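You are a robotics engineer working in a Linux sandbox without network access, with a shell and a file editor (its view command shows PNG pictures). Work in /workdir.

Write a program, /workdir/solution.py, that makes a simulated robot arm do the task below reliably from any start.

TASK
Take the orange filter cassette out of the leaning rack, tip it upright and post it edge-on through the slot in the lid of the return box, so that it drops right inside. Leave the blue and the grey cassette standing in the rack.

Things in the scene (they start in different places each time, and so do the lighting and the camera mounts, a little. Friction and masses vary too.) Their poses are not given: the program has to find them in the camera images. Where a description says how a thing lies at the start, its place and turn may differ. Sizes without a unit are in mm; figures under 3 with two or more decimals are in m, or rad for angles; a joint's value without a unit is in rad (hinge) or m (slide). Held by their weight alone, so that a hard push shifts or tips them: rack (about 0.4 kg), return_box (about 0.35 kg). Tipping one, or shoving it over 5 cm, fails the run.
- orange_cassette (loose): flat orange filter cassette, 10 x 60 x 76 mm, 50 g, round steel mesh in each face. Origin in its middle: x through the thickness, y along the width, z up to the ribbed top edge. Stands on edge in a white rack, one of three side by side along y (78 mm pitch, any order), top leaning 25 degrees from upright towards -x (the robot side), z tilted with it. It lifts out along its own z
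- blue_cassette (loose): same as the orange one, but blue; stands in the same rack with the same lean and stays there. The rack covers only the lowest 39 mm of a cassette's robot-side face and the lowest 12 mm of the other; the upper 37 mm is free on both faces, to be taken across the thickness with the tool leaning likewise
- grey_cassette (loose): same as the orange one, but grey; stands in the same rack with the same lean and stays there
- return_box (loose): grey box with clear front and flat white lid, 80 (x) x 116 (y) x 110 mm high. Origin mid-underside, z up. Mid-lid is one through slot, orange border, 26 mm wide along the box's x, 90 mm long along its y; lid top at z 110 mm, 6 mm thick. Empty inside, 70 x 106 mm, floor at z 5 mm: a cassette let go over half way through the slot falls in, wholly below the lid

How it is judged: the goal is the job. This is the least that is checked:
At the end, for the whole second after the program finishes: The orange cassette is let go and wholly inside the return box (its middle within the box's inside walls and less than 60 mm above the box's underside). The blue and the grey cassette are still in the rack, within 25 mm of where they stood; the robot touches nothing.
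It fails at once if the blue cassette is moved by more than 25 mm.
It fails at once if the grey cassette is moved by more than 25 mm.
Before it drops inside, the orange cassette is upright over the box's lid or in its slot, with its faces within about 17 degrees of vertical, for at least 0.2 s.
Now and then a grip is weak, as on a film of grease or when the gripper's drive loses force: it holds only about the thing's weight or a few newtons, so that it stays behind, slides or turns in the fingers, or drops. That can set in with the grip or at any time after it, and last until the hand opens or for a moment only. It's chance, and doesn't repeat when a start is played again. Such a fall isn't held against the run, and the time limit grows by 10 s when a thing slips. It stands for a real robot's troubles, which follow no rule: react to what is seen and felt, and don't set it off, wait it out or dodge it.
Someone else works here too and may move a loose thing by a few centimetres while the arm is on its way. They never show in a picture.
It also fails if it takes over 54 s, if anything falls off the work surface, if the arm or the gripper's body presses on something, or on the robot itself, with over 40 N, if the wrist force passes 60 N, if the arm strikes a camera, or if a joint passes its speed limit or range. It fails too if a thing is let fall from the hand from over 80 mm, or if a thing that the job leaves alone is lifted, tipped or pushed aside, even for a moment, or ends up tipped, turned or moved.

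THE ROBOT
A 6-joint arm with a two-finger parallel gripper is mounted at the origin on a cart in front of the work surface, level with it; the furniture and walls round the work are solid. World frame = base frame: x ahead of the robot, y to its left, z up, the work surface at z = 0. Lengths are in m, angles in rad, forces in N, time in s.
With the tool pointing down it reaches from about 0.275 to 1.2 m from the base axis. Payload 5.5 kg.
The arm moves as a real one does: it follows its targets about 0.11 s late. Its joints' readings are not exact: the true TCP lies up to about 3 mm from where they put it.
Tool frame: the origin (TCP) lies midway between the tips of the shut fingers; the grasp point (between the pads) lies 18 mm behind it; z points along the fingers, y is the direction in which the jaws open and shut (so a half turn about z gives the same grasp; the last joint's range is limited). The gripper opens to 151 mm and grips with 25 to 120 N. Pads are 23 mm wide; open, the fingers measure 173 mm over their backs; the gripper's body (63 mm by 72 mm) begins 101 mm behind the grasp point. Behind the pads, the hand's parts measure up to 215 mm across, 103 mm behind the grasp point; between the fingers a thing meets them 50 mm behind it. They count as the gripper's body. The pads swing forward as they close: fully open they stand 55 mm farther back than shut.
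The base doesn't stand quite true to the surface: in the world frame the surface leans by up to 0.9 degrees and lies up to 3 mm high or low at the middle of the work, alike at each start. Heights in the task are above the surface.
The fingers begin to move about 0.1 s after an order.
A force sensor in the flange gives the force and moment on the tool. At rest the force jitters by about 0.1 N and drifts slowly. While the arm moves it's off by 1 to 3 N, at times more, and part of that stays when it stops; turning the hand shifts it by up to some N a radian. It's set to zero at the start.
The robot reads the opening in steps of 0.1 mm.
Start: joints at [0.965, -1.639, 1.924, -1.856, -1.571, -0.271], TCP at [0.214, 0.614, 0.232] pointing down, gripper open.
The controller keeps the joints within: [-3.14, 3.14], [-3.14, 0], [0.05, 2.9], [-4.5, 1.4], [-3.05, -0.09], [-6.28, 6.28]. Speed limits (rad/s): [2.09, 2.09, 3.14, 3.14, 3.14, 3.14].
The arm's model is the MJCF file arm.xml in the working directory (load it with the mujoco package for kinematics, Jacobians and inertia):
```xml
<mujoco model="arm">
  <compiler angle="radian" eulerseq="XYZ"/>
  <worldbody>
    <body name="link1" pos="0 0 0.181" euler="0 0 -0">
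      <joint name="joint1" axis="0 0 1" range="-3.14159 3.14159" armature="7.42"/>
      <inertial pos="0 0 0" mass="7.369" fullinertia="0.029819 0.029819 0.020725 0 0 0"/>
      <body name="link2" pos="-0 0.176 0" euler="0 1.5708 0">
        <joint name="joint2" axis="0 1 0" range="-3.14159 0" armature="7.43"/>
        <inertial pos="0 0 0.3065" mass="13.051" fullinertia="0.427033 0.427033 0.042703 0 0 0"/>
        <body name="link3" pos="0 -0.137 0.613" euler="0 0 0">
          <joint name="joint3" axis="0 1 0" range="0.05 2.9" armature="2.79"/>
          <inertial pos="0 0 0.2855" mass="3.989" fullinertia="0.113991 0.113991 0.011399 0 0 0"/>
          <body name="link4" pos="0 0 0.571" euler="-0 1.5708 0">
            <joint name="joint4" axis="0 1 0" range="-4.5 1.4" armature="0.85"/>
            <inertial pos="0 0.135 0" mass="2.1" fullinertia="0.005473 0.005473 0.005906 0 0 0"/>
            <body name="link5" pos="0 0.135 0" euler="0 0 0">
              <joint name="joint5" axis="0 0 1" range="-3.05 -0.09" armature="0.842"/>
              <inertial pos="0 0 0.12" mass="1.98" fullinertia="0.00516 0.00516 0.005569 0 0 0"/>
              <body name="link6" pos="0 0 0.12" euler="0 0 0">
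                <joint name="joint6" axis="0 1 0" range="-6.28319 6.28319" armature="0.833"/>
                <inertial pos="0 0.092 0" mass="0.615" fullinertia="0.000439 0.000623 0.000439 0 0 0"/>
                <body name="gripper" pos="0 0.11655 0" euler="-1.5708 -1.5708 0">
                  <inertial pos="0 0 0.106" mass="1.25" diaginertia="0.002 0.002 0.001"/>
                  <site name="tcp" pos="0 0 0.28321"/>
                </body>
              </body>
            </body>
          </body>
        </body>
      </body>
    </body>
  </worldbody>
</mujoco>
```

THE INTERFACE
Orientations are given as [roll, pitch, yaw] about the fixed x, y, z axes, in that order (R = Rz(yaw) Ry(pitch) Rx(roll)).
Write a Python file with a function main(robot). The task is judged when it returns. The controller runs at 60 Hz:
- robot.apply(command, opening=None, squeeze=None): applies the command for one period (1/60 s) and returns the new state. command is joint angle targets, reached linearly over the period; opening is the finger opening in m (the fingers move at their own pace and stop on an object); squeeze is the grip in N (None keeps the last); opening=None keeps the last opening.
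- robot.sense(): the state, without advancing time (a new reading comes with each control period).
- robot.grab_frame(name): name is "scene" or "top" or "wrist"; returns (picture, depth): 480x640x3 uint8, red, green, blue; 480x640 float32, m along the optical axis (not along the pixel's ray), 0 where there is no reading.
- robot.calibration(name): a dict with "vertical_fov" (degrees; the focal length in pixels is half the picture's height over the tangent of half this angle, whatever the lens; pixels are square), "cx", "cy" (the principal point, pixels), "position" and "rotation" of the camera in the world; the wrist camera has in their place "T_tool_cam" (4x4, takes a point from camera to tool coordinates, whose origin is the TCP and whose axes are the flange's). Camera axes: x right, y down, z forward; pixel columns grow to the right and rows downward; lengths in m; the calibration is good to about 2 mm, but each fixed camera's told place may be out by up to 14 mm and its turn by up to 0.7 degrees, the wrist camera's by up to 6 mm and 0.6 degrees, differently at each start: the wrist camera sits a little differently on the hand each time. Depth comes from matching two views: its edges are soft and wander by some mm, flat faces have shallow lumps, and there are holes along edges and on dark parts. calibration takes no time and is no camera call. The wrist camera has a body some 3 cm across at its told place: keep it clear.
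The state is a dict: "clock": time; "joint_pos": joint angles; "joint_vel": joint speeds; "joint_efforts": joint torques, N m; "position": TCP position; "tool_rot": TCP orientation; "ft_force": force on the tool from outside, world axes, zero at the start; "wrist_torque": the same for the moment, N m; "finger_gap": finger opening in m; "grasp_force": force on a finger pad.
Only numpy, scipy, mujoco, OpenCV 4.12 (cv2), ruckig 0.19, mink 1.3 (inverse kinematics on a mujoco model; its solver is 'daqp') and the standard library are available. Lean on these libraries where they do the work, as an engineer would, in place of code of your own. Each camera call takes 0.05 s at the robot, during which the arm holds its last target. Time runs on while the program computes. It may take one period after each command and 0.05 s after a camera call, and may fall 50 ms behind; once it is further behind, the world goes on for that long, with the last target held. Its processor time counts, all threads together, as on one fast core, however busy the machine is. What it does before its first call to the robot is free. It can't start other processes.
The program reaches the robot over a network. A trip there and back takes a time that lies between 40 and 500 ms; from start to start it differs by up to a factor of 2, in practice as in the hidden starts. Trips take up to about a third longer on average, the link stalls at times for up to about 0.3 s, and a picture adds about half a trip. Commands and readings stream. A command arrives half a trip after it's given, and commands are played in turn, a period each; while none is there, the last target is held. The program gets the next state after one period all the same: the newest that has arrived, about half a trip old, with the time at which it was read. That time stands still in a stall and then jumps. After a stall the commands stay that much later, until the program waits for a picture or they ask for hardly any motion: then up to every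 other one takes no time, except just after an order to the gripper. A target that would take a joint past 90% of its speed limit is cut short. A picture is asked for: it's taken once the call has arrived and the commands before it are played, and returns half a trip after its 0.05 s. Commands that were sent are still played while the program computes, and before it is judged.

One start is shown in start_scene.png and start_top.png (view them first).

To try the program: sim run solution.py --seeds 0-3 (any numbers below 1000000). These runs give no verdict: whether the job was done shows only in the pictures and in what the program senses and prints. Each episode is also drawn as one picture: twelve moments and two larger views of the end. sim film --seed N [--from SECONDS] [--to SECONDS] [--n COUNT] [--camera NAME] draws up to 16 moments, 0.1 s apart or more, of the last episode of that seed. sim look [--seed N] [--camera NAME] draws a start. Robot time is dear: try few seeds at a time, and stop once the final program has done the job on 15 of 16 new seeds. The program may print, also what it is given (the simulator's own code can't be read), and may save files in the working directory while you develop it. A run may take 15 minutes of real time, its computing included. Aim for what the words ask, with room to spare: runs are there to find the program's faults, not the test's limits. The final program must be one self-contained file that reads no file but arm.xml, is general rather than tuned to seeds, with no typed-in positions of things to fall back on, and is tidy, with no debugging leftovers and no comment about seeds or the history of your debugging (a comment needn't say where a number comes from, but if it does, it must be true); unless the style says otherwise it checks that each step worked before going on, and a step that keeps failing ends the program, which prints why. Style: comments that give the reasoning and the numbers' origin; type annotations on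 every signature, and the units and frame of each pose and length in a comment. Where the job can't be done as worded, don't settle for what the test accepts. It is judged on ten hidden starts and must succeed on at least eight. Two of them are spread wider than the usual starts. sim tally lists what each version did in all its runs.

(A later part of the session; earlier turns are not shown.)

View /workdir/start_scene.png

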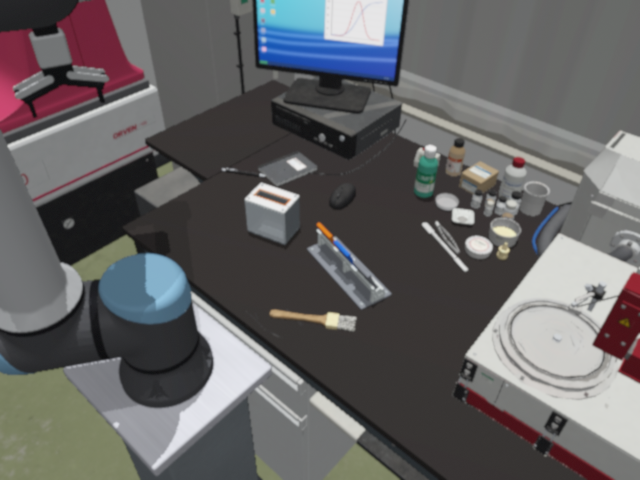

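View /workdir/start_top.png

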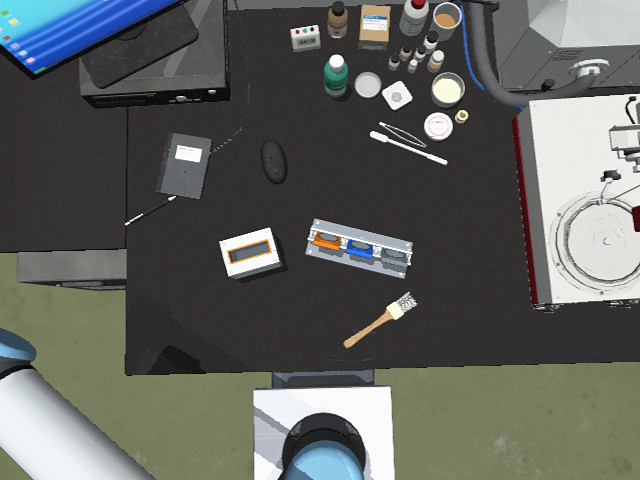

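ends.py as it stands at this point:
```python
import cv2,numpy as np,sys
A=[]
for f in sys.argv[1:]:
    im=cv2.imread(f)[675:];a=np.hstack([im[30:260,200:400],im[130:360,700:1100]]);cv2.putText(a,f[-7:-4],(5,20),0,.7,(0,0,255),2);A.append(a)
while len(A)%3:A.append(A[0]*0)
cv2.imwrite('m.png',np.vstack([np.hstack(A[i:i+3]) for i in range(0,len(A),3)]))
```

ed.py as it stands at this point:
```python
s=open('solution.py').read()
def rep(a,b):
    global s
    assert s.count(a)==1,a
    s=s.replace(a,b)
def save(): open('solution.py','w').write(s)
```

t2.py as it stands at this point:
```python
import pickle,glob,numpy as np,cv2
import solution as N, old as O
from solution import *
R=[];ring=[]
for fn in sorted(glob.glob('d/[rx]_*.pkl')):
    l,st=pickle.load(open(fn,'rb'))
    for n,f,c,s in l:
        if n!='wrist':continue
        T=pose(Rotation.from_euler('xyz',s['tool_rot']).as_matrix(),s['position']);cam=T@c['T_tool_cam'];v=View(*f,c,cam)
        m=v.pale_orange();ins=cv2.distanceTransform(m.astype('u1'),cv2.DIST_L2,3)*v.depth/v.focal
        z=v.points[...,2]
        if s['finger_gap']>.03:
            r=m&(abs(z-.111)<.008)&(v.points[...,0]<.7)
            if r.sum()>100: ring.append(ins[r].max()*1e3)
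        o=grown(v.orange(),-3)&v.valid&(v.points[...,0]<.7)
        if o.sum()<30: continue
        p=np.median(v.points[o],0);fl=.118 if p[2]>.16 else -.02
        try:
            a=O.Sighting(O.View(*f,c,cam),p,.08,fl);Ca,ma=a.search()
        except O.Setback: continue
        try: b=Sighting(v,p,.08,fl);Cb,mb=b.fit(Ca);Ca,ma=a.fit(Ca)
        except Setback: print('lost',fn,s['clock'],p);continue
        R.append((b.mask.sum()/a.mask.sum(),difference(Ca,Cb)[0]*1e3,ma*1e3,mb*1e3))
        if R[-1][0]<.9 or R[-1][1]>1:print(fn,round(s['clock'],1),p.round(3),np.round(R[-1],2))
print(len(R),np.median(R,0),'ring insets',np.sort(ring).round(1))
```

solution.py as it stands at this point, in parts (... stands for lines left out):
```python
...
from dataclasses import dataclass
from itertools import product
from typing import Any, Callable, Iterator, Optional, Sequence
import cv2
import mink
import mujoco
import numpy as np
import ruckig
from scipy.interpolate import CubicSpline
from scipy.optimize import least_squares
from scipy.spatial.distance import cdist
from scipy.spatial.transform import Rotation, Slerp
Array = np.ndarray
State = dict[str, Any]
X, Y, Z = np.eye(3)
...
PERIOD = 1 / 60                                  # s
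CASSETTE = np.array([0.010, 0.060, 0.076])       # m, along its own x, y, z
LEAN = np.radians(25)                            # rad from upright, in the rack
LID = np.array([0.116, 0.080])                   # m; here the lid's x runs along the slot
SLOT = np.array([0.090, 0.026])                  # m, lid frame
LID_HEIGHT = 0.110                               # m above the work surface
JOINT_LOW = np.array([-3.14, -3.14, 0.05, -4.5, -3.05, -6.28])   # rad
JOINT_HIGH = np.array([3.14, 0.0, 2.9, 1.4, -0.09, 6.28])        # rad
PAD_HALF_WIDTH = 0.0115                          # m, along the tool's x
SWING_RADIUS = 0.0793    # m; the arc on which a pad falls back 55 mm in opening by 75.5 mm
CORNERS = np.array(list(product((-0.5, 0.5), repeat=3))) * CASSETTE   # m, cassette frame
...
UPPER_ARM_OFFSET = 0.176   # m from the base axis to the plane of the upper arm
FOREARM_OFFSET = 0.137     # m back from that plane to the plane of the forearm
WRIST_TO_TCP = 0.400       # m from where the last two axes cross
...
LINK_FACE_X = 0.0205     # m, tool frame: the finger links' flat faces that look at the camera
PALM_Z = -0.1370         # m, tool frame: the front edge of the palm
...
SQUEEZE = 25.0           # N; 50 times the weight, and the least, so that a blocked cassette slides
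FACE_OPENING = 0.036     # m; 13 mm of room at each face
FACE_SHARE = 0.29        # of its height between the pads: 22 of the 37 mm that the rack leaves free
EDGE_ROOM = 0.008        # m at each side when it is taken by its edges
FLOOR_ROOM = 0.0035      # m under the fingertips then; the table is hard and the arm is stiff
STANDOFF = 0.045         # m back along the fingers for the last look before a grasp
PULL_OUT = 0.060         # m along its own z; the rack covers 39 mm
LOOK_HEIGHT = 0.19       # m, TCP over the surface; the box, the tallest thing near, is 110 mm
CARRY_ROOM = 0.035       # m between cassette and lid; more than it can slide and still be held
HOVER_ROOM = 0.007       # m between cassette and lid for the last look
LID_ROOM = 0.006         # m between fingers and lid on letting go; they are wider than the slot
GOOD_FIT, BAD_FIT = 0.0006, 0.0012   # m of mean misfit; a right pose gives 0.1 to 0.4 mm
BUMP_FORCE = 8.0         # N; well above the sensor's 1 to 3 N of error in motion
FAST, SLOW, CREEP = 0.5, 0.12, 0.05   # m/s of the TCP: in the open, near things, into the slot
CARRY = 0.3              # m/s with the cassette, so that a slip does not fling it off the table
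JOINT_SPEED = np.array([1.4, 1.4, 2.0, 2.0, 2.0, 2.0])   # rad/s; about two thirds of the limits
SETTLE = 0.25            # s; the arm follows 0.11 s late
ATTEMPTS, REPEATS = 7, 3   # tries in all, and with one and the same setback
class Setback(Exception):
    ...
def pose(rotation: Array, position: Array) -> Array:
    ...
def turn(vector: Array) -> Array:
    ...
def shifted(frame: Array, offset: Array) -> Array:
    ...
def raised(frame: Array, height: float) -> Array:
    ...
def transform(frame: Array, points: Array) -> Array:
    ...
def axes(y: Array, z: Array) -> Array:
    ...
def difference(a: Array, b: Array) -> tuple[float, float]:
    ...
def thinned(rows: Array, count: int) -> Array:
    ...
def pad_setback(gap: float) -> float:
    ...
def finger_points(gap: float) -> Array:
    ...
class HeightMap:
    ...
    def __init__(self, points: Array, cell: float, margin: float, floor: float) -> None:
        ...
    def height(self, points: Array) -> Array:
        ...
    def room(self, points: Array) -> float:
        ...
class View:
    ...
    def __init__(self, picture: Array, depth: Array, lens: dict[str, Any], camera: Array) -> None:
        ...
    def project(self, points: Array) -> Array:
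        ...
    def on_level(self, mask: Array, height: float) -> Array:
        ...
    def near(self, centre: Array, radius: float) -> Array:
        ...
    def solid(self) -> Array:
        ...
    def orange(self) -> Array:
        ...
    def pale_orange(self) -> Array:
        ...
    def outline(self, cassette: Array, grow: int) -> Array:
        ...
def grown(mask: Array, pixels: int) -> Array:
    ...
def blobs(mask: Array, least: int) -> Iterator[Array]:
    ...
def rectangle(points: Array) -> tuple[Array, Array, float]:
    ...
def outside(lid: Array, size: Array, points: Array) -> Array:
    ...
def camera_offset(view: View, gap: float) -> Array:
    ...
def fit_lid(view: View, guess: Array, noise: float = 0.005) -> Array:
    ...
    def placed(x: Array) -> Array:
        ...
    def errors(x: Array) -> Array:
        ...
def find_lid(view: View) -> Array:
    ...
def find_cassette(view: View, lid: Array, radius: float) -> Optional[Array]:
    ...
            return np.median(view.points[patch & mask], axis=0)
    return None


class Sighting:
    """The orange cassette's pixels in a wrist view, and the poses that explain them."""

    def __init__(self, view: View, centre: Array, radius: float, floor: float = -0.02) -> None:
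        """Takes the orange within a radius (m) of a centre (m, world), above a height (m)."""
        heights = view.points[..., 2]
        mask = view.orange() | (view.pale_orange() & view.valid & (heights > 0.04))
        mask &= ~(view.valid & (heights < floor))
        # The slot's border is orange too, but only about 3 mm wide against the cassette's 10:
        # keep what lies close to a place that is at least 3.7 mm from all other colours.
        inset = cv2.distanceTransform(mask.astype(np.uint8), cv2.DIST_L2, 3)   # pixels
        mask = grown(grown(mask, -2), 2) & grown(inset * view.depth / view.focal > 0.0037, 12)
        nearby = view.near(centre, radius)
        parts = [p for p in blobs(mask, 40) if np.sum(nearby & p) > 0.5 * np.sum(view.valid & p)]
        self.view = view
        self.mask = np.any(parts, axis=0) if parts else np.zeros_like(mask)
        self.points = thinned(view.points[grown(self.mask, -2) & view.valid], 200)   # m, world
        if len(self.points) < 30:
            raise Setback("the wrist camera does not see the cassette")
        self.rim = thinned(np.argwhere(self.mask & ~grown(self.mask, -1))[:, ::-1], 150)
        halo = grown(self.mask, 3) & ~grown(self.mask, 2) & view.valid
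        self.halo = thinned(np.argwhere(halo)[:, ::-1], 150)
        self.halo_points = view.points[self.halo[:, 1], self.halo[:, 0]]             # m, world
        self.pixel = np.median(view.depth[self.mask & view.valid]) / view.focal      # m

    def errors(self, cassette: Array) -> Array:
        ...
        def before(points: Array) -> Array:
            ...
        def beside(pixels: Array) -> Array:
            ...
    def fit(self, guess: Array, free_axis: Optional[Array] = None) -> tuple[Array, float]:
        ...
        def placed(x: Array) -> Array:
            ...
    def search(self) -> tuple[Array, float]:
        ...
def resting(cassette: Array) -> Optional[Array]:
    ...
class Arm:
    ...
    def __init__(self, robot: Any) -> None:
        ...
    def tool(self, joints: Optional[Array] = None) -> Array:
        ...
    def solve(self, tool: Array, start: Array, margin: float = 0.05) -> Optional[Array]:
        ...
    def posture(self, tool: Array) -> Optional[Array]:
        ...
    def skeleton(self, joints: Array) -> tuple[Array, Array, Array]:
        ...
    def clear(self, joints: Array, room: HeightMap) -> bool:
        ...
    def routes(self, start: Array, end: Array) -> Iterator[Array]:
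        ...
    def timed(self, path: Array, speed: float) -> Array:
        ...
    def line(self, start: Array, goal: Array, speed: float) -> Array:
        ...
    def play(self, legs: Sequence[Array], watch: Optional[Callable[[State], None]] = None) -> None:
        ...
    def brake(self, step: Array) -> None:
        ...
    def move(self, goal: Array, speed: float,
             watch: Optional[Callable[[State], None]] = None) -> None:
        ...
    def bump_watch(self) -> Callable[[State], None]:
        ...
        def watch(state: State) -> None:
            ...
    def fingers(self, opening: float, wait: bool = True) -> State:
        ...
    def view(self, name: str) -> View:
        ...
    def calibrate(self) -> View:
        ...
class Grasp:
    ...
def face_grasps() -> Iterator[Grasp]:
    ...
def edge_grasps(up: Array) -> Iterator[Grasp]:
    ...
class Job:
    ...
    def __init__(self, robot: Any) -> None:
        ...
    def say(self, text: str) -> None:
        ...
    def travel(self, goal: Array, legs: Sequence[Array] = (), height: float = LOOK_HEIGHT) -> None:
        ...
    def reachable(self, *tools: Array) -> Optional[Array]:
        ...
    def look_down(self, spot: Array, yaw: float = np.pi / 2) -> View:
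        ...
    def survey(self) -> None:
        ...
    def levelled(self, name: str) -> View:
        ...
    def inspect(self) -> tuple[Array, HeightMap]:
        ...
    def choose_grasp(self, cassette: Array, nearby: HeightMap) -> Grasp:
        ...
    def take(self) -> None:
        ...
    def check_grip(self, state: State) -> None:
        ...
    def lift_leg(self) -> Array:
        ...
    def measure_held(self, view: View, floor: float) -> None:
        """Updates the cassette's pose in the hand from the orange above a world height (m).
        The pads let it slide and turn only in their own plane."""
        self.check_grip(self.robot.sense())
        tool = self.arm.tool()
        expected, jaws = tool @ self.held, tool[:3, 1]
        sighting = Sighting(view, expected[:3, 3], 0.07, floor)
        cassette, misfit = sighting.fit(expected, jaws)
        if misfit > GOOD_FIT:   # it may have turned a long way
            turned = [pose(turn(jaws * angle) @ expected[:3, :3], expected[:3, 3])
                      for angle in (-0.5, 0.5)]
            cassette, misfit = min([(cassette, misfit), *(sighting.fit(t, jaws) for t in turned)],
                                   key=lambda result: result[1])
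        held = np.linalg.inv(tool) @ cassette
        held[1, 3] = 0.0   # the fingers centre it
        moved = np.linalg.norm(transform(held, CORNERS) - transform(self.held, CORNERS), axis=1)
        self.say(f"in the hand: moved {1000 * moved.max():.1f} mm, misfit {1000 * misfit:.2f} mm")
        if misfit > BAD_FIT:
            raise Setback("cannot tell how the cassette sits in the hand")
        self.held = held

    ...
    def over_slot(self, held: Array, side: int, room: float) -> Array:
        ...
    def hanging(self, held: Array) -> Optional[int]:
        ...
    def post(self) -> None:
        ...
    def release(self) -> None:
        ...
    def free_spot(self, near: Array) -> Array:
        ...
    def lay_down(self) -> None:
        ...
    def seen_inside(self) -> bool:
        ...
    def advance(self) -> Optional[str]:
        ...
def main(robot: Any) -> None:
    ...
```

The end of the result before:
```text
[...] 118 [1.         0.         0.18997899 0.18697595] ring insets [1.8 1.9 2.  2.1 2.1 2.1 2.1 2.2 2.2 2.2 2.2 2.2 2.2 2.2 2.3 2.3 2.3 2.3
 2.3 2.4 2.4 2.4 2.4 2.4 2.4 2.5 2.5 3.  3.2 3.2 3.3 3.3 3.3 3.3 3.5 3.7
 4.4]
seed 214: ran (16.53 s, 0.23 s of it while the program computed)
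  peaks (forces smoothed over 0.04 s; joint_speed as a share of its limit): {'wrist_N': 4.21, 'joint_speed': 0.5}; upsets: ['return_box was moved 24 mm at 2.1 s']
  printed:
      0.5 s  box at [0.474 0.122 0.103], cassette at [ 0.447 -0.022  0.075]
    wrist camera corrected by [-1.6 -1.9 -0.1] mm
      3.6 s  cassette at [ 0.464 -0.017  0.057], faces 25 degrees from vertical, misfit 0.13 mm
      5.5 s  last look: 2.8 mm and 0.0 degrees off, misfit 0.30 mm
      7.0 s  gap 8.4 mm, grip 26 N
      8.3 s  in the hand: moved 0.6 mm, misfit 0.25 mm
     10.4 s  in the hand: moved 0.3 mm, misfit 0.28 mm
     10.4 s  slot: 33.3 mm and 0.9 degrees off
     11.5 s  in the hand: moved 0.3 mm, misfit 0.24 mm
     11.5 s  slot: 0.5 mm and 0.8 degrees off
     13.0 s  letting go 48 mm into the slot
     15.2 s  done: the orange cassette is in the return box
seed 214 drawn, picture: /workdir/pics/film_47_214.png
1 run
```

```bash
cd /workdir; md5sum solution.py; sim run solution.py --seeds 300-307 > f1.log; grep -E "^seed [0-9]+:|peaks|setback|done|stopping|giving|Error|Warn|letting|moved ([3-9]|[0-9][0-9])\.|misfit (0\.[5-9]|[1-9])" f1.log; python ends.py $(grep -o '/workdir/pics/film.*png' f1.log)
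```

View /workdir/m.png

```text
094d081413a037aef8903423d6a1ae97  solution.py
seed 300: ran (17.62 s, 0.13 s of it while the program computed)
  peaks (forces smoothed over 0.04 s; joint_speed as a share of its limit): {'wrist_N': 4.84, 'joint_speed': 0.47}; upsets: ['return_box was moved 15 mm at 2.4 s']
     13.9 s  letting go 48 mm into the slot
     16.2 s  done: the orange cassette is in the return box
seed 301: ran (21.24 s, 0.28 s of it while the program computed)
  peaks (forces smoothed over 0.04 s; joint_speed as a share of its limit): {'wrist_N': 7.47, 'joint_speed': 0.4}; upsets: ['return_box was moved 23 mm at 11.0 s']
     12.2 s  setback: the wrist camera does not see the cassette
     17.5 s  letting go 46 mm into the slot
     19.8 s  done: the orange cassette is in the return box
seed 302: ran (20.21 s, 0.15 s of it while the program computed)
  peaks (forces smoothed over 0.04 s; joint_speed as a share of its limit): {'wrist_N': 5.0, 'joint_speed': 0.51}; upsets: ['return_box was moved 35 mm at 2.2 s']
     16.4 s  letting go 49 mm into the slot
     18.8 s  done: the orange cassette is in the return box
seed 303: ran (17.57 s, 0.17 s of it while the program computed)
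  peaks (forces smoothed over 0.04 s; joint_speed as a share of its limit): {'wrist_N': 3.33, 'joint_speed': 0.43}
     13.9 s  letting go 48 mm into the slot
     16.2 s  done: the orange cassette is in the return box
seed 304: ran (18.45 s, 0.13 s of it while the program computed)
  peaks (forces smoothed over 0.04 s; joint_speed as a share of its limit): {'wrist_N': 6.85, 'joint_speed': 0.46}
     15.0 s  letting go 48 mm into the slot
     17.1 s  done: the orange cassette is in the return box
seed 305: ran (17.77 s, 0.13 s of it while the program computed)
  peaks (forces smoothed over 0.04 s; joint_speed as a share of its limit): {'wrist_N': 4.06, 'joint_speed': 0.5}; upsets: ['return_box was moved 32 mm at 1.9 s']
     14.2 s  letting go 48 mm into the slot
     16.4 s  done: the orange cassette is in the return box
seed 306: ran (17.32 s, 0.18 s of it while the program computed)
  peaks (forces smoothed over 0.04 s; joint_speed as a share of its limit): {'wrist_N': 6.76, 'joint_speed': 0.37}; upsets: ['return_box was moved 31 mm at 2.5 s']
     13.6 s  letting go 48 mm into the slot
     15.9 s  done: the orange cassette is in the return box
seed 307: ran (18.19 s, 0.14 s of it while the program computed)
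  peaks (forces smoothed over 0.04 s; joint_speed as a share of its limit): {'wrist_N': 5.86, 'joint_speed': 0.37}
     14.5 s  letting go 48 mm into the slot
     16.8 s  done: the orange cassette is in the return box
```

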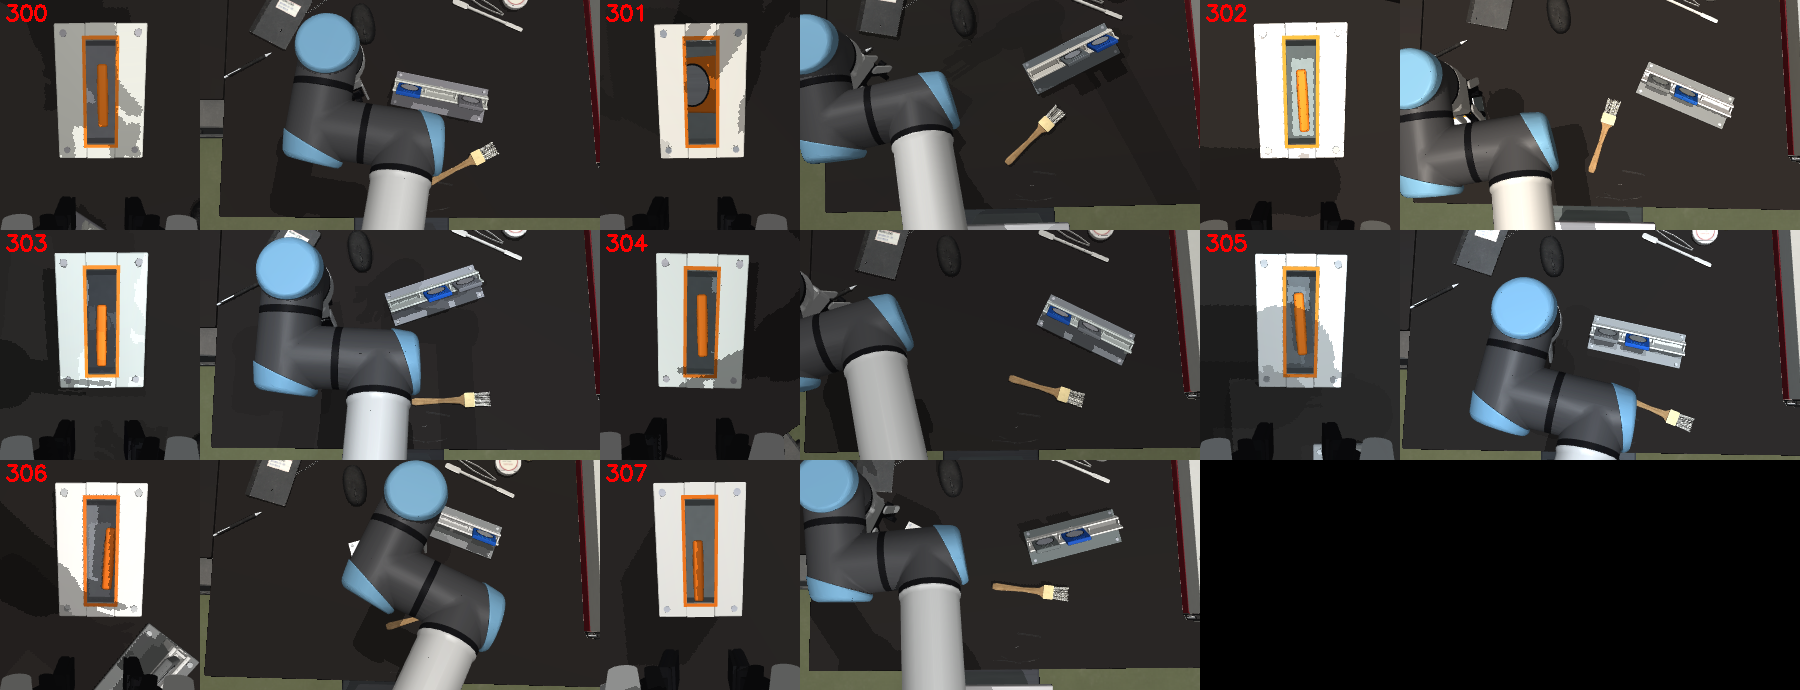

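```bash
cd /workdir; sed -n '/^seed 301:/,/^seed 302:/p' f1.log; cat solution.py tail_rec.py > dev.py; sim run dev.py --seeds 301 | tail -12; f=$(ls -t d/r_*|head -1); python - $f <<'E'
import pickle,sys,numpy as np
from solution import *
l,st=pickle.load(open(sys.argv[1],'rb'));A=[]
for n,f,c,s in l[4:-1]:
    v=View(*f,c,pose(Rotation.from_euler('xyz',s['tool_rot']).as_matrix(),s['position'])@c['T_tool_cam'])
    m=v.orange()|(v.pale_orange()&v.valid&(v.points[...,2]>.04));ins=cv2.distanceTransform(m.astype('u1'),cv2.DIST_L2,3)*v.depth/v.focal
    print(round(s['clock'],1),ins.max(),v.hsv[280,305:335].tolist())
    zz=cv2.applyColorMap(np.clip((v.depth-.18)/.15*255,0,255).astype('u1'),cv2.COLORMAP_JET); zz[v.depth==0]=0
    A.append(np.vstack([x[160:330,270:370] for x in(f[0][...,::-1],np.dstack([m*255]*3).astype('u1'),zz)]))
cv2.imwrite('m.png',cv2.resize(np.hstack(A),None,fx=3,fy=3,interpolation=0))
E
```

View /workdir/m.png

```text
seed 301: ran (21.24 s, 0.28 s of it while the program computed)
  peaks (forces smoothed over 0.04 s; joint_speed as a share of its limit): {'wrist_N': 7.47, 'joint_speed': 0.4}; upsets: ['return_box was moved 23 mm at 11.0 s']
  printed:
      0.8 s  box at [0.409 0.185 0.105], cassette at [ 0.522 -0.135  0.073]
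    wrist camera corrected by [ 2.6  0.9 -1.2] mm
      4.1 s  cassette at [ 0.533 -0.116  0.056], faces 25 degrees from vertical, misfit 0.14 mm
      6.3 s  last look: 1.9 mm and 1.2 degrees off, misfit 0.25 mm
      7.9 s  gap 8.5 mm, grip 25 N
      9.3 s  in the hand: moved 0.4 mm, misfit 0.24 mm
     12.2 s  setback: the wrist camera does not see the cassette
     13.5 s  in the hand: moved 1.0 mm, misfit 0.16 mm
     14.8 s  in the hand: moved 2.9 mm, misfit 0.23 mm
     14.8 s  slot: 28.6 mm and 3.2 degrees off
     15.9 s  in the hand: moved 2.9 mm, misfit 0.21 mm
     16.0 s  slot: 0.9 mm and 2.1 degrees off
     17.5 s  letting go 46 mm into the slot
     19.8 s  done: the orange cassette is in the return box
seed 302: ran (20.21 s, 0.15 s of it while the program computed)
      9.3 s  in the hand: moved 0.9 mm, misfit 0.21 mm
     12.2 s  setback: the wrist camera does not see the cassette
     13.6 s  in the hand: moved 2.4 mm, misfit 0.21 mm
     14.8 s  in the hand: moved 5.5 mm, misfit 0.25 mm
     14.8 s  slot: 29.1 mm and 4.3 degrees off
     16.1 s  in the hand: moved 1.4 mm, misfit 0.25 mm
     16.1 s  slot: 1.0 mm and 1.2 degrees off
     17.5 s  letting go 46 mm into the slot
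     19.9 s  done: the orange cassette is in the return box
    d/r_19317.pkl
seed 301 drawn, picture: /workdir/pics/film_56_301.png
1 run
9.3 0.007750410880979042 [[2, 53, 126], [4, 55, 129], [2, 53, 130], [3, 55, 131], [4, 55, 130], [6, 61, 133], [8, 105, 173], [10, 144, 227], [10, 142, 222], [10, 143, 223], [10, 142, 223], [10, 142, 223], [10, 142, 224], [10, 142, 223], [10, 144, 223], [10, 142, 225], [10, 142, 223], [10, 140, 222], [10, 137, 214], [8, 109, 176], [5, 57, 134], [4, 55, 135], [5, 58, 133], [4, 56, 133], [5, 56, 133], [4, 56, 133], [4, 56, 133], [5, 57, 134], [4, 56, 133], [4, 52, 133]]
12.1 0.0025310710780743193 [[8, 42, 236], [8, 41, 238], [8, 39, 239], [8, 37, 240], [8, 38, 240], [9, 41, 240], [12, 51, 250], [18, 58, 255], [19, 57, 255], [24, 57, 255], [29, 57, 255], [29, 57, 255], [28, 58, 255], [27, 58, 255], [26, 58, 255], [26, 59, 255], [25, 59, 255], [24, 59, 255], [21, 59, 255], [14, 54, 253], [9, 39, 240], [7, 39, 240], [9, 41, 239], [7, 39, 239], [8, 41, 238], [7, 39, 239], [7, 41, 238], [8, 43, 238], [7, 41, 237], [7, 42, 237]]
13.6 0.004998531531531586 [[4, 54, 204], [5, 54, 208], [5, 54, 209], [5, 56, 211], [5, 54, 212], [5, 57, 212], [8, 76, 231], [13, 93, 252], [14, 94, 253], [19, 96, 255], [27, 95, 255], [26, 95, 255], [23, 97, 255], [23, 97, 255], [22, 98, 255], [22, 99, 255], [21, 100, 255], [19, 101, 255], [16, 99, 254], [10, 88, 244], [4, 58, 212], [4, 57, 209], [4, 60, 209], [5, 61, 208], [6, 60, 208], [4, 59, 208], [5, 60, 208], [5, 61, 205], [5, 60, 204], [4, 60, 204]]
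14.8 0.004992812072993291 [[6, 60, 227], [6, 57, 231], [6, 57, 231], [6, 54, 233], [5, 55, 233], [6, 59, 234], [16, 76, 254], [27, 81, 255], [28, 79, 255], [28, 78, 255], [27, 77, 255], [27, 77, 255], [27, 78, 255], [28, 79, 255], [26, 78, 255], [25, 79, 255], [25, 79, 255], [23, 80, 255], [21, 78, 255], [14, 73, 253], [6, 53, 235], [6, 54, 235], [6, 54, 235], [6, 56, 234], [6, 54, 234], [7, 53, 235], [5, 51, 234], [6, 54, 234], [6, 53, 233], [6, 55, 233]]
16.0 0.004972168364370244 [[4, 54, 225], [4, 54, 227], [5, 54, 228], [5, 52, 229], [5, 52, 229], [6, 56, 229], [10, 70, 245], [17, 80, 255], [23, 80, 255], [28, 79, 255], [27, 79, 255], [26, 78, 255], [26, 77, 255], [26, 79, 255], [27, 80, 255], [25, 78, 255], [24, 80, 255], [22, 79, 255], [20, 77, 255], [13, 71, 252], [5, 52, 232], [6, 51, 231], [5, 50, 231], [6, 51, 232], [5, 51, 231], [5, 49, 232], [5, 51, 231], [5, 51, 231], [5, 51, 230], [5, 50, 230]]
```

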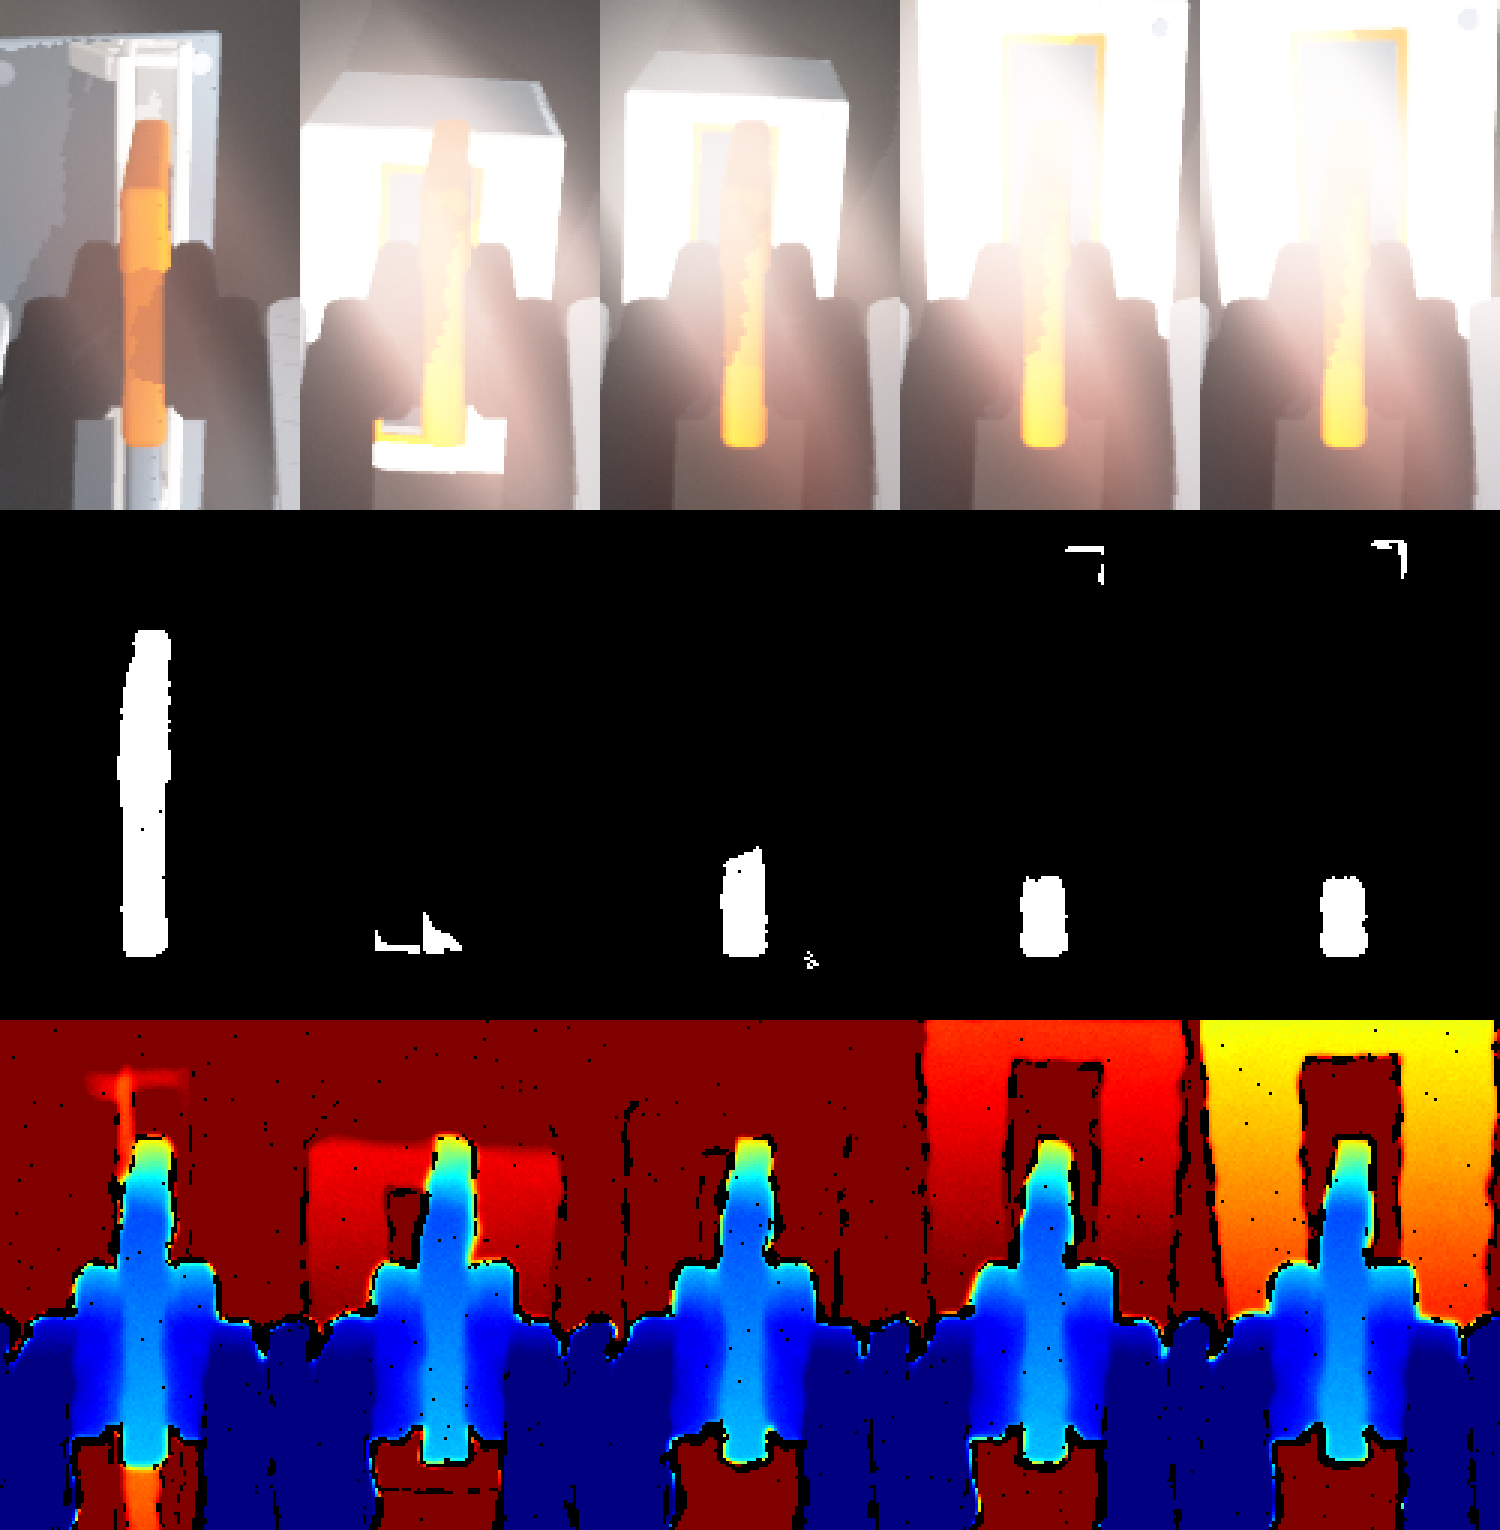

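```bash
cd /workdir; cp solution.py old.py; python - <<'E'
from ed import *
rep('''    def __init__(self, view: View, centre: Array, radius: float, floor: float = -0.02) -> None:
        """Takes the orange within a radius (m) of a centre (m, world), above a height (m)."""
''','''    def __init__(self, view: View, centre: Array, radius: float, floor: float = -0.02,
                 known: Optional[Array] = None) -> None:
        """Takes the orange within a radius (m) of a centre (m, world), above a world height (m).
        `known` masks pixels that are the cassette's whatever their colour."""
''')
rep('''        mask &= ~(view.valid & (heights < floor))
''','''        if known is not None:
            mask |= known
        mask &= ~(view.valid & (heights < floor))
''')
rep('''        sighting = Sighting(view, expected[:3, 3], 0.07, floor)
''','''        # The lid's glare can bleach the cassette white. But nothing else is between the pads'
        # planes, ahead of the palm and higher than the lid.
        local = cv2.transform(view.points, np.linalg.inv(tool)[:3])   # m, tool frame
        bleached = (view.valid & (view.hsv[..., 2] > 215) & (local[..., 2] > -0.07)
                    & (np.abs(local[..., 1]) < 0.45 * self.grasp.width)
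                    & (view.points[..., 2] > self.lid[2, 3] + 0.008))
        sighting = Sighting(view, expected[:3, 3], 0.07, floor, bleached)
''')
save()
E
cat > t3.py <<'E'
import pickle,glob,numpy as np,cv2
import solution as N, old as O
from solution import *
from types import SimpleNamespace as S
for white in (0,1):
  R=[]
  for fn in sorted(glob.glob('d/[rx]_*.pkl')):
    l,st=pickle.load(open(fn,'rb'));W=[(f,c,s) for n,f,c,s in l if n=='wrist']
    off=camera_offset(View(*W[0][0],W[0][1],W[0][1]['T_tool_cam']),.036)
    for f,c,s in W:
        if s['grasp_force']<10: continue
        T=pose(Rotation.from_euler('xyz',s['tool_rot']).as_matrix(),s['position']);cam=T@shifted(c['T_tool_cam'],-off)
        face=s['finger_gap']<.02
        if not face and T[2,2]<-.95: continue
        g=next(face_grasps()) if face else next(edge_grasps(X))
        over=T[2,3]>.16
        if white and not over: continue
        out=[]
        for M,im in((O,f[0]),(N,f[0]*0+255 if white else f[0])):
            j=M.Job.__new__(M.Job);j.grasp=g;j.held=np.linalg.inv(g.tool);j.robot=S(sense=lambda:s);j.arm=S(tool=lambda:T);j.lid=pose(np.eye(3),[0,0,.113]);t=[];j.say=t.append
            try: j.measure_held(M.View(im,f[1],c,cam),.117 if over else -.02);out.append(j.held)
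            except M.Setback as e: out.append(None)
        n=np.linalg.inv(g.tool)
        if out[0] is None or out[1] is None or '19317' in fn: print(white,fn,round(s['clock'],1),face,[o is not None and np.round(difference(o,n),4).tolist() for o in out],t);continue
        R.append((*difference(*out),float(t[0].split()[-2])))
        if R[-1][0]>.002:print(white,fn,round(s['clock'],1),face,np.round(R[-1],4))
  print('white' if white else 'asis',len(R),np.median(R,0).round(4),np.max(R,0).round(4))
E
python t3.py;awk 'length>100{print FILENAME": "FNR}' solution.py
```

```text
0 d/r_19317.pkl 9.3 True [[0.0006, 0.0061], [0.0006, 0.0061]] ['in the hand: moved 0.9 mm, misfit 0.21 mm']
0 d/r_19317.pkl 12.1 True [False, [0.0004, 0.0043]] ['in the hand: moved 0.6 mm, misfit 0.20 mm']
0 d/r_19317.pkl 13.6 True [[0.0004, 0.0411], [0.0002, 0.0131]] ['in the hand: moved 0.8 mm, misfit 0.23 mm']
0 d/r_19317.pkl 14.8 True [[0.0022, 0.1], [0.0005, 0.0105]] ['in the hand: moved 1.0 mm, misfit 0.20 mm']
0 d/r_19317.pkl 16.0 True [[0.0021, 0.0892], [0.0005, 0.0012]] ['in the hand: moved 0.6 mm, misfit 0.24 mm']
asis 51 [0.   0.   0.22] [3.0e-04 8.4e-03 3.8e-01]
1 d/r_19317.pkl 12.1 True [False, [0.0004, 0.0055]] ['in the hand: moved 0.6 mm, misfit 0.19 mm']
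1 d/r_19317.pkl 13.6 True [[0.0004, 0.0411], [0.0001, 0.0061]] ['in the hand: moved 0.4 mm, misfit 0.20 mm']
1 d/r_19317.pkl 14.8 True [[0.0022, 0.1], [0.0005, 0.0021]] ['in the hand: moved 0.6 mm, misfit 0.18 mm']
1 d/r_19317.pkl 16.0 True [[0.0021, 0.0892], [0.0002, 0.0028]] ['in the hand: moved 0.3 mm, misfit 0.18 mm']
1 d/x_36964.pkl 21.9 True [0.0086 1.5785 0.44  ]
white 31 [0.0003 0.0034 0.18  ] [0.0086 1.5785 0.44  ]
```

```bash
cd /workdir; md5sum solution.py; sim run solution.py --seeds 400-407 > f1.log; grep -E "^seed [0-9]+:|peaks|setback|done|stopping|giving|Error|Warn|letting|moved ([3-9]|[0-9][0-9])\.|misfit (0\.[5-9]|[1-9])" f1.log; python ends.py $(grep -o '/workdir/pics/film.*png' f1.log)
```

View /workdir/m.png

```text
804fee333624e3567f666b476e26e7b5  solution.py
seed 400: ran (16.59 s, 0.19 s of it while the program computed)
  peaks (forces smoothed over 0.04 s; joint_speed as a share of its limit): {'wrist_N': 6.91, 'joint_speed': 0.38}
     13.1 s  letting go 48 mm into the slot
     15.2 s  done: the orange cassette is in the return box
seed 401: ran (16.94 s, 0.23 s of it while the program computed)
  peaks (forces smoothed over 0.04 s; joint_speed as a share of its limit): {'wrist_N': 7.53, 'joint_speed': 0.4}; upsets: ['return_box was moved 19 mm at 10.3 s']
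     13.6 s  letting go 48 mm into the slot
     15.6 s  done: the orange cassette is in the return box
seed 402: ran (18.24 s, 0.19 s of it while the program computed)
  peaks (forces smoothed over 0.04 s; joint_speed as a share of its limit): {'wrist_N': 6.09, 'joint_speed': 0.38}; upsets: ['return_box was moved 20 mm at 1.8 s']
     14.6 s  letting go 48 mm into the slot
     16.9 s  done: the orange cassette is in the return box
seed 403: ran (18.02 s, 0.18 s of it while the program computed)
  peaks (forces smoothed over 0.04 s; joint_speed as a share of its limit): {'wrist_N': 6.02, 'joint_speed': 0.4}; upsets: ['return_box was moved 28 mm at 2.2 s']
     14.3 s  letting go 48 mm into the slot
     16.6 s  done: the orange cassette is in the return box
seed 404: ran (18.24 s, 0.2 s of it while the program computed)
  peaks (forces smoothed over 0.04 s; joint_speed as a share of its limit): {'wrist_N': 4.06, 'joint_speed': 0.37}; upsets: ['return_box was moved 27 mm at 10.9 s']
     14.5 s  letting go 48 mm into the slot
     16.9 s  done: the orange cassette is in the return box
seed 405: ran (18.55 s, 0.11 s of it while the program computed)
  peaks (forces smoothed over 0.04 s; joint_speed as a share of its limit): {'wrist_N': 5.42, 'joint_speed': 0.38}
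     12.2 s  in the hand: moved 6.5 mm, misfit 0.16 mm
     14.9 s  letting go 52 mm into the slot
     17.1 s  done: the orange cassette is in the return box
seed 406: ran (17.02 s, 0.22 s of it while the program computed)
  peaks (forces smoothed over 0.04 s; joint_speed as a share of its limit): {'wrist_N': 4.82, 'joint_speed': 0.39}
     13.5 s  letting go 49 mm into the slot
     15.6 s  done: the orange cassette is in the return box
seed 407: ran (17.83 s, 0.24 s of it while the program computed)
  peaks (forces smoothed over 0.04 s; joint_speed as a share of its limit): {'wrist_N': 6.67, 'joint_speed': 0.42}
     14.3 s  letting go 49 mm into the slot
     16.4 s  done: the orange cassette is in the return box
```

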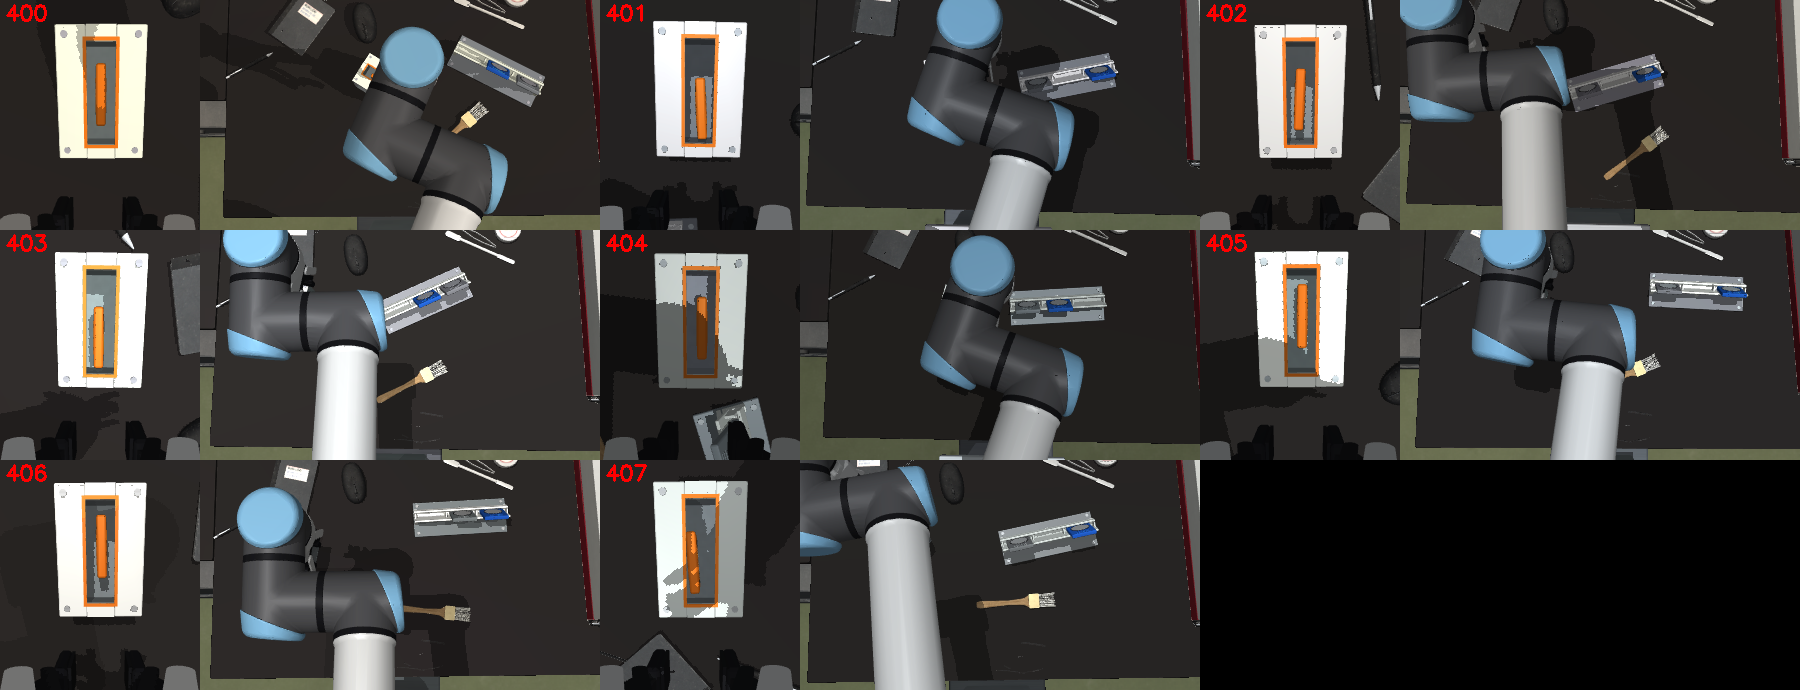

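```bash
cd /workdir; sim run solution.py --seeds 408-415 > f2.log; grep -E "^seed [0-9]+:|peaks|setback|done|stopping|giving|Error|Warn|letting|moved ([3-9]|[0-9][0-9])\.|misfit (0\.[5-9]|[1-9])" f2.log; python ends.py $(grep -o '/workdir/pics/film.*png' f2.log); sim tally
```

View /workdir/m.png

```text
seed 408: ran (23.5 s, 0.31 s of it while the program computed)
  peaks (forces smoothed over 0.04 s; joint_speed as a share of its limit): {'wrist_N': 5.44, 'joint_speed': 0.5}; upsets: ['return_box was moved 26 mm at 1.9 s']
      8.1 s  setback: the cassette slipped out of the fingers
     20.0 s  letting go 48 mm into the slot
     22.1 s  done: the orange cassette is in the return box
seed 409: ran (18.02 s, 0.23 s of it while the program computed)
  peaks (forces smoothed over 0.04 s; joint_speed as a share of its limit): {'wrist_N': 4.36, 'joint_speed': 0.4}
     14.1 s  letting go 48 mm into the slot
     16.6 s  done: the orange cassette is in the return box
seed 410: ran (18.7 s, 0.24 s of it while the program computed)
  peaks (forces smoothed over 0.04 s; joint_speed as a share of its limit): {'wrist_N': 4.01, 'joint_speed': 0.36}
     15.0 s  letting go 48 mm into the slot
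     17.3 s  done: the orange cassette is in the return box
seed 411: ran (17.55 s, 0.25 s of it while the program computed)
  peaks (forces smoothed over 0.04 s; joint_speed as a share of its limit): {'wrist_N': 6.06, 'joint_speed': 0.45}; upsets: ['return_box was moved 29 mm at 6.6 s']
     13.8 s  letting go 48 mm into the slot
     16.1 s  done: the orange cassette is in the return box
seed 412: ran (17.88 s, 0.23 s of it while the program computed)
  peaks (forces smoothed over 0.04 s; joint_speed as a share of its limit): {'wrist_N': 5.38, 'joint_speed': 0.37}
     14.3 s  letting go 48 mm into the slot
     16.5 s  done: the orange cassette is in the return box
seed 413: ran (17.17 s, 0.23 s of it while the program computed)
  peaks (forces smoothed over 0.04 s; joint_speed as a share of its limit): {'wrist_N': 5.46, 'joint_speed': 0.44}; upsets: ['return_box was moved 29 mm at 6.5 s']
     13.6 s  letting go 48 mm into the slot
     15.8 s  done: the orange cassette is in the return box
seed 414: ran (18.25 s, 0.19 s of it while the program computed)
  peaks (forces smoothed over 0.04 s; joint_speed as a share of its limit): {'wrist_N': 6.74, 'joint_speed': 0.35}
     14.5 s  letting go 48 mm into the slot
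     16.8 s  done: the orange cassette is in the return box
seed 415: ran (17.45 s, 0.12 s of it while the program computed)
  peaks (forces smoothed over 0.04 s; joint_speed as a share of its limit): {'wrist_N': 6.35, 'joint_speed': 0.39}
     13.9 s  letting go 48 mm into the slot
     16.1 s  done: the orange cassette is in the return box
versions 1-3: 5 runs
version 4, dev.py: 1 runs, on seeds 2; peak wrist force 47 N, highest fall 0 mm, largest shift of a thing to be left alone 0 mm
version 5, dev.py: 6 runs, on seeds 6-11; peak wrist force 7 N, highest fall 41 mm, largest shift of a thing to be left alone 1 mm
version 6, dev.py: 2 runs, on seeds 4,7; peak wrist force 6 N, highest fall 106 mm, largest shift of a thing to be left alone 1 mm
version 7, dev.py: 3 runs, on seeds 5,10-11; peak wrist force 15 N, highest fall 113 mm, largest shift of a thing to be left alone 9 mm
version 8, dev.py: 2 runs, on seeds 6,9; peak wrist force 61 N, highest fall 33 mm, largest shift of a thing to be left alone 1 mm
version 9, solution.py: 8 runs, on seeds 100-107; peak wrist force 7 N, highest fall 39 mm, largest shift of a thing to be left alone 2 mm
version 10, dev.py: 1 runs, on seeds 106; peak wrist force 7 N, highest fall 31 mm, largest shift of a thing to be left alone 2 mm
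version 11, dev.py: 2 runs, on seeds 6,10; peak wrist force 6 N, highest fall 92 mm, largest shift of a thing to be left alone 6 mm
version 12, solution.py: 16 runs, on seeds 200-215; peak wrist force 7 N, highest fall 45 mm, largest shift of a thing to be left alone 3 mm
version 13, solution.py: 9 runs, on seeds 214,300-307; peak wrist force 8 N, highest fall 44 mm, largest shift of a thing to be left alone 1 mm
version 14, dev.py: 1 runs, on seeds 301; peak wrist force 7 N, highest fall 45 mm, largest shift of a thing to be left alone 1 mm
version 15, solution.py as it stands: 16 runs, on seeds 400-415; peak wrist force 8 N, highest fall 44 mm, largest shift of a thing to be left alone 5 mm
```

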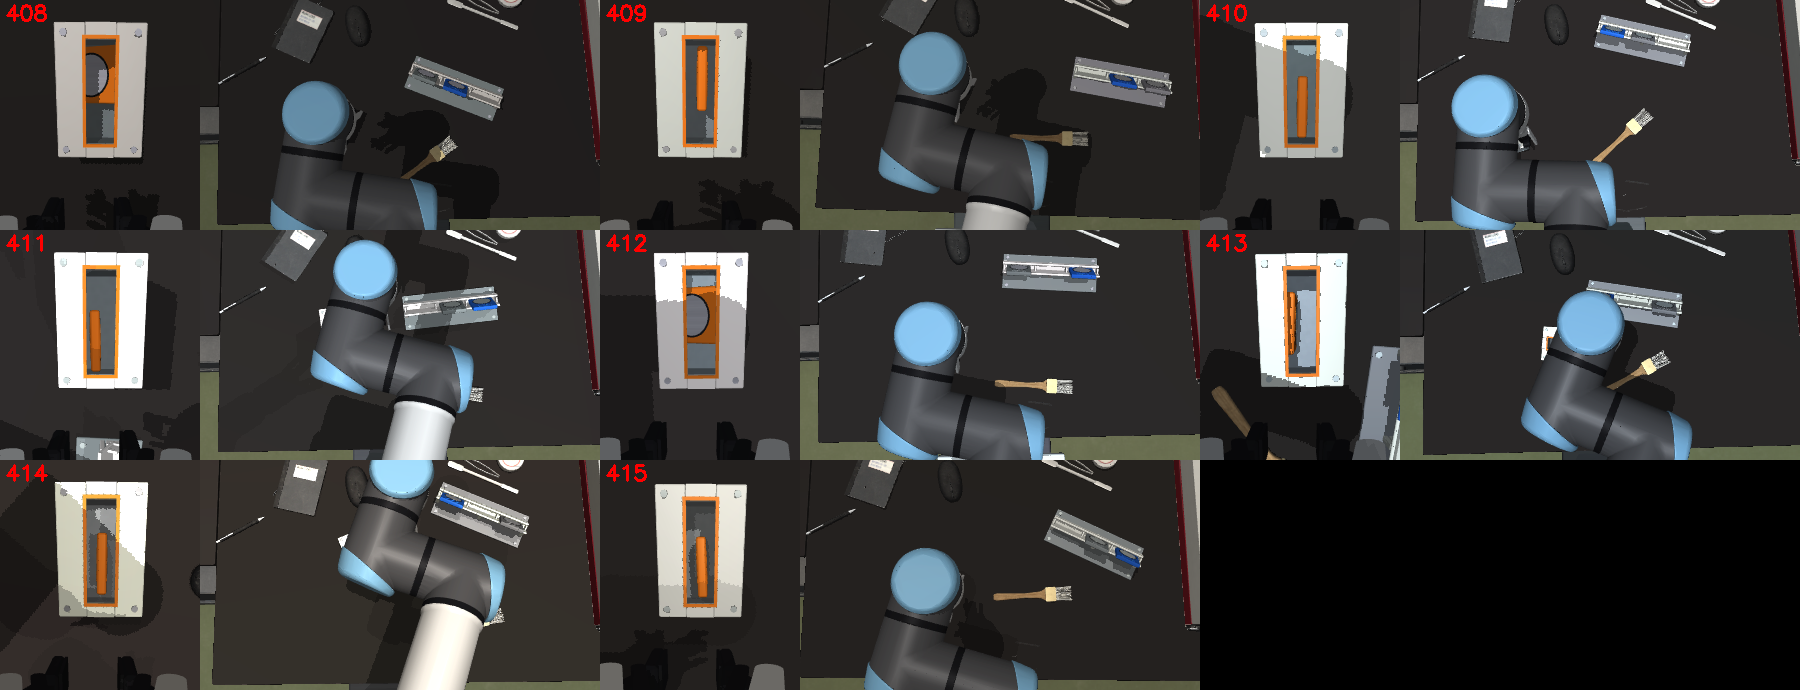

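```bash
cd /workdir; sed -n '/^seed 408:/,/^seed 409:/p' f2.log | head -12; grep -h "last look" f1.log f2.log | awk '{print $5,$8}' | tr '\n' ';'; mkdir -p dev_files; mv *.log d m.png m2.png $(ls *.py | grep -v '^solution.py$') dev_files/; rm -rf __pycache__; echo; md5sum solution.py; ls; grep -niE "seed|debug|open\(|pickle" solution.py; python - <<'E'
import ast
for n in ast.walk(ast.parse(open('/workdir/solution.py').read())):
    if isinstance(n,ast.FunctionDef) and (n.returns is None or any(a.annotation is None and a.arg!='self' for a in n.args.args)): print('unannotated',n.name)
E
```

```text
seed 408: ran (23.5 s, 0.31 s of it while the program computed)
  peaks (forces smoothed over 0.04 s; joint_speed as a share of its limit): {'wrist_N': 5.44, 'joint_speed': 0.5}; upsets: ['return_box was moved 26 mm at 1.9 s']
  printed:
      0.5 s  box at [0.416 0.167 0.106], cassette at [ 0.476 -0.232  0.075]
    wrist camera corrected by [2.3 3.6 1.9] mm
      4.0 s  cassette at [ 0.488 -0.222  0.056], faces 25 degrees from vertical, misfit 0.14 mm
      5.9 s  last look: 1.6 mm and 1.9 degrees off, misfit 0.25 mm
      7.4 s  gap 8.5 mm, grip 25 N
      8.1 s  setback: the cassette slipped out of the fingers
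     10.0 s  cassette at [ 0.485 -0.221  0.056], faces 25 degrees from vertical, misfit 0.14 mm
     11.8 s  last look: 1.6 mm and 1.1 degrees off, misfit 0.31 mm
     13.3 s  gap 8.4 mm, grip 26 N
1.8 0.1;1.4 0.8;1.8 0.7;2.7 0.4;2.2 0.3;3.2 0.7;1.6 0.1;1.4 1.5;1.6 1.9;1.6 1.1;1.9 0.2;1.0 0.5;1.6 1.8;1.8 1.2;2.4 0.2;3.0 1.0;2.2 1.1;
804fee333624e3567f666b476e26e7b5  solution.py
arm.xml
dev_files
pics
solution.py
start_scene.png
start_top.png
```

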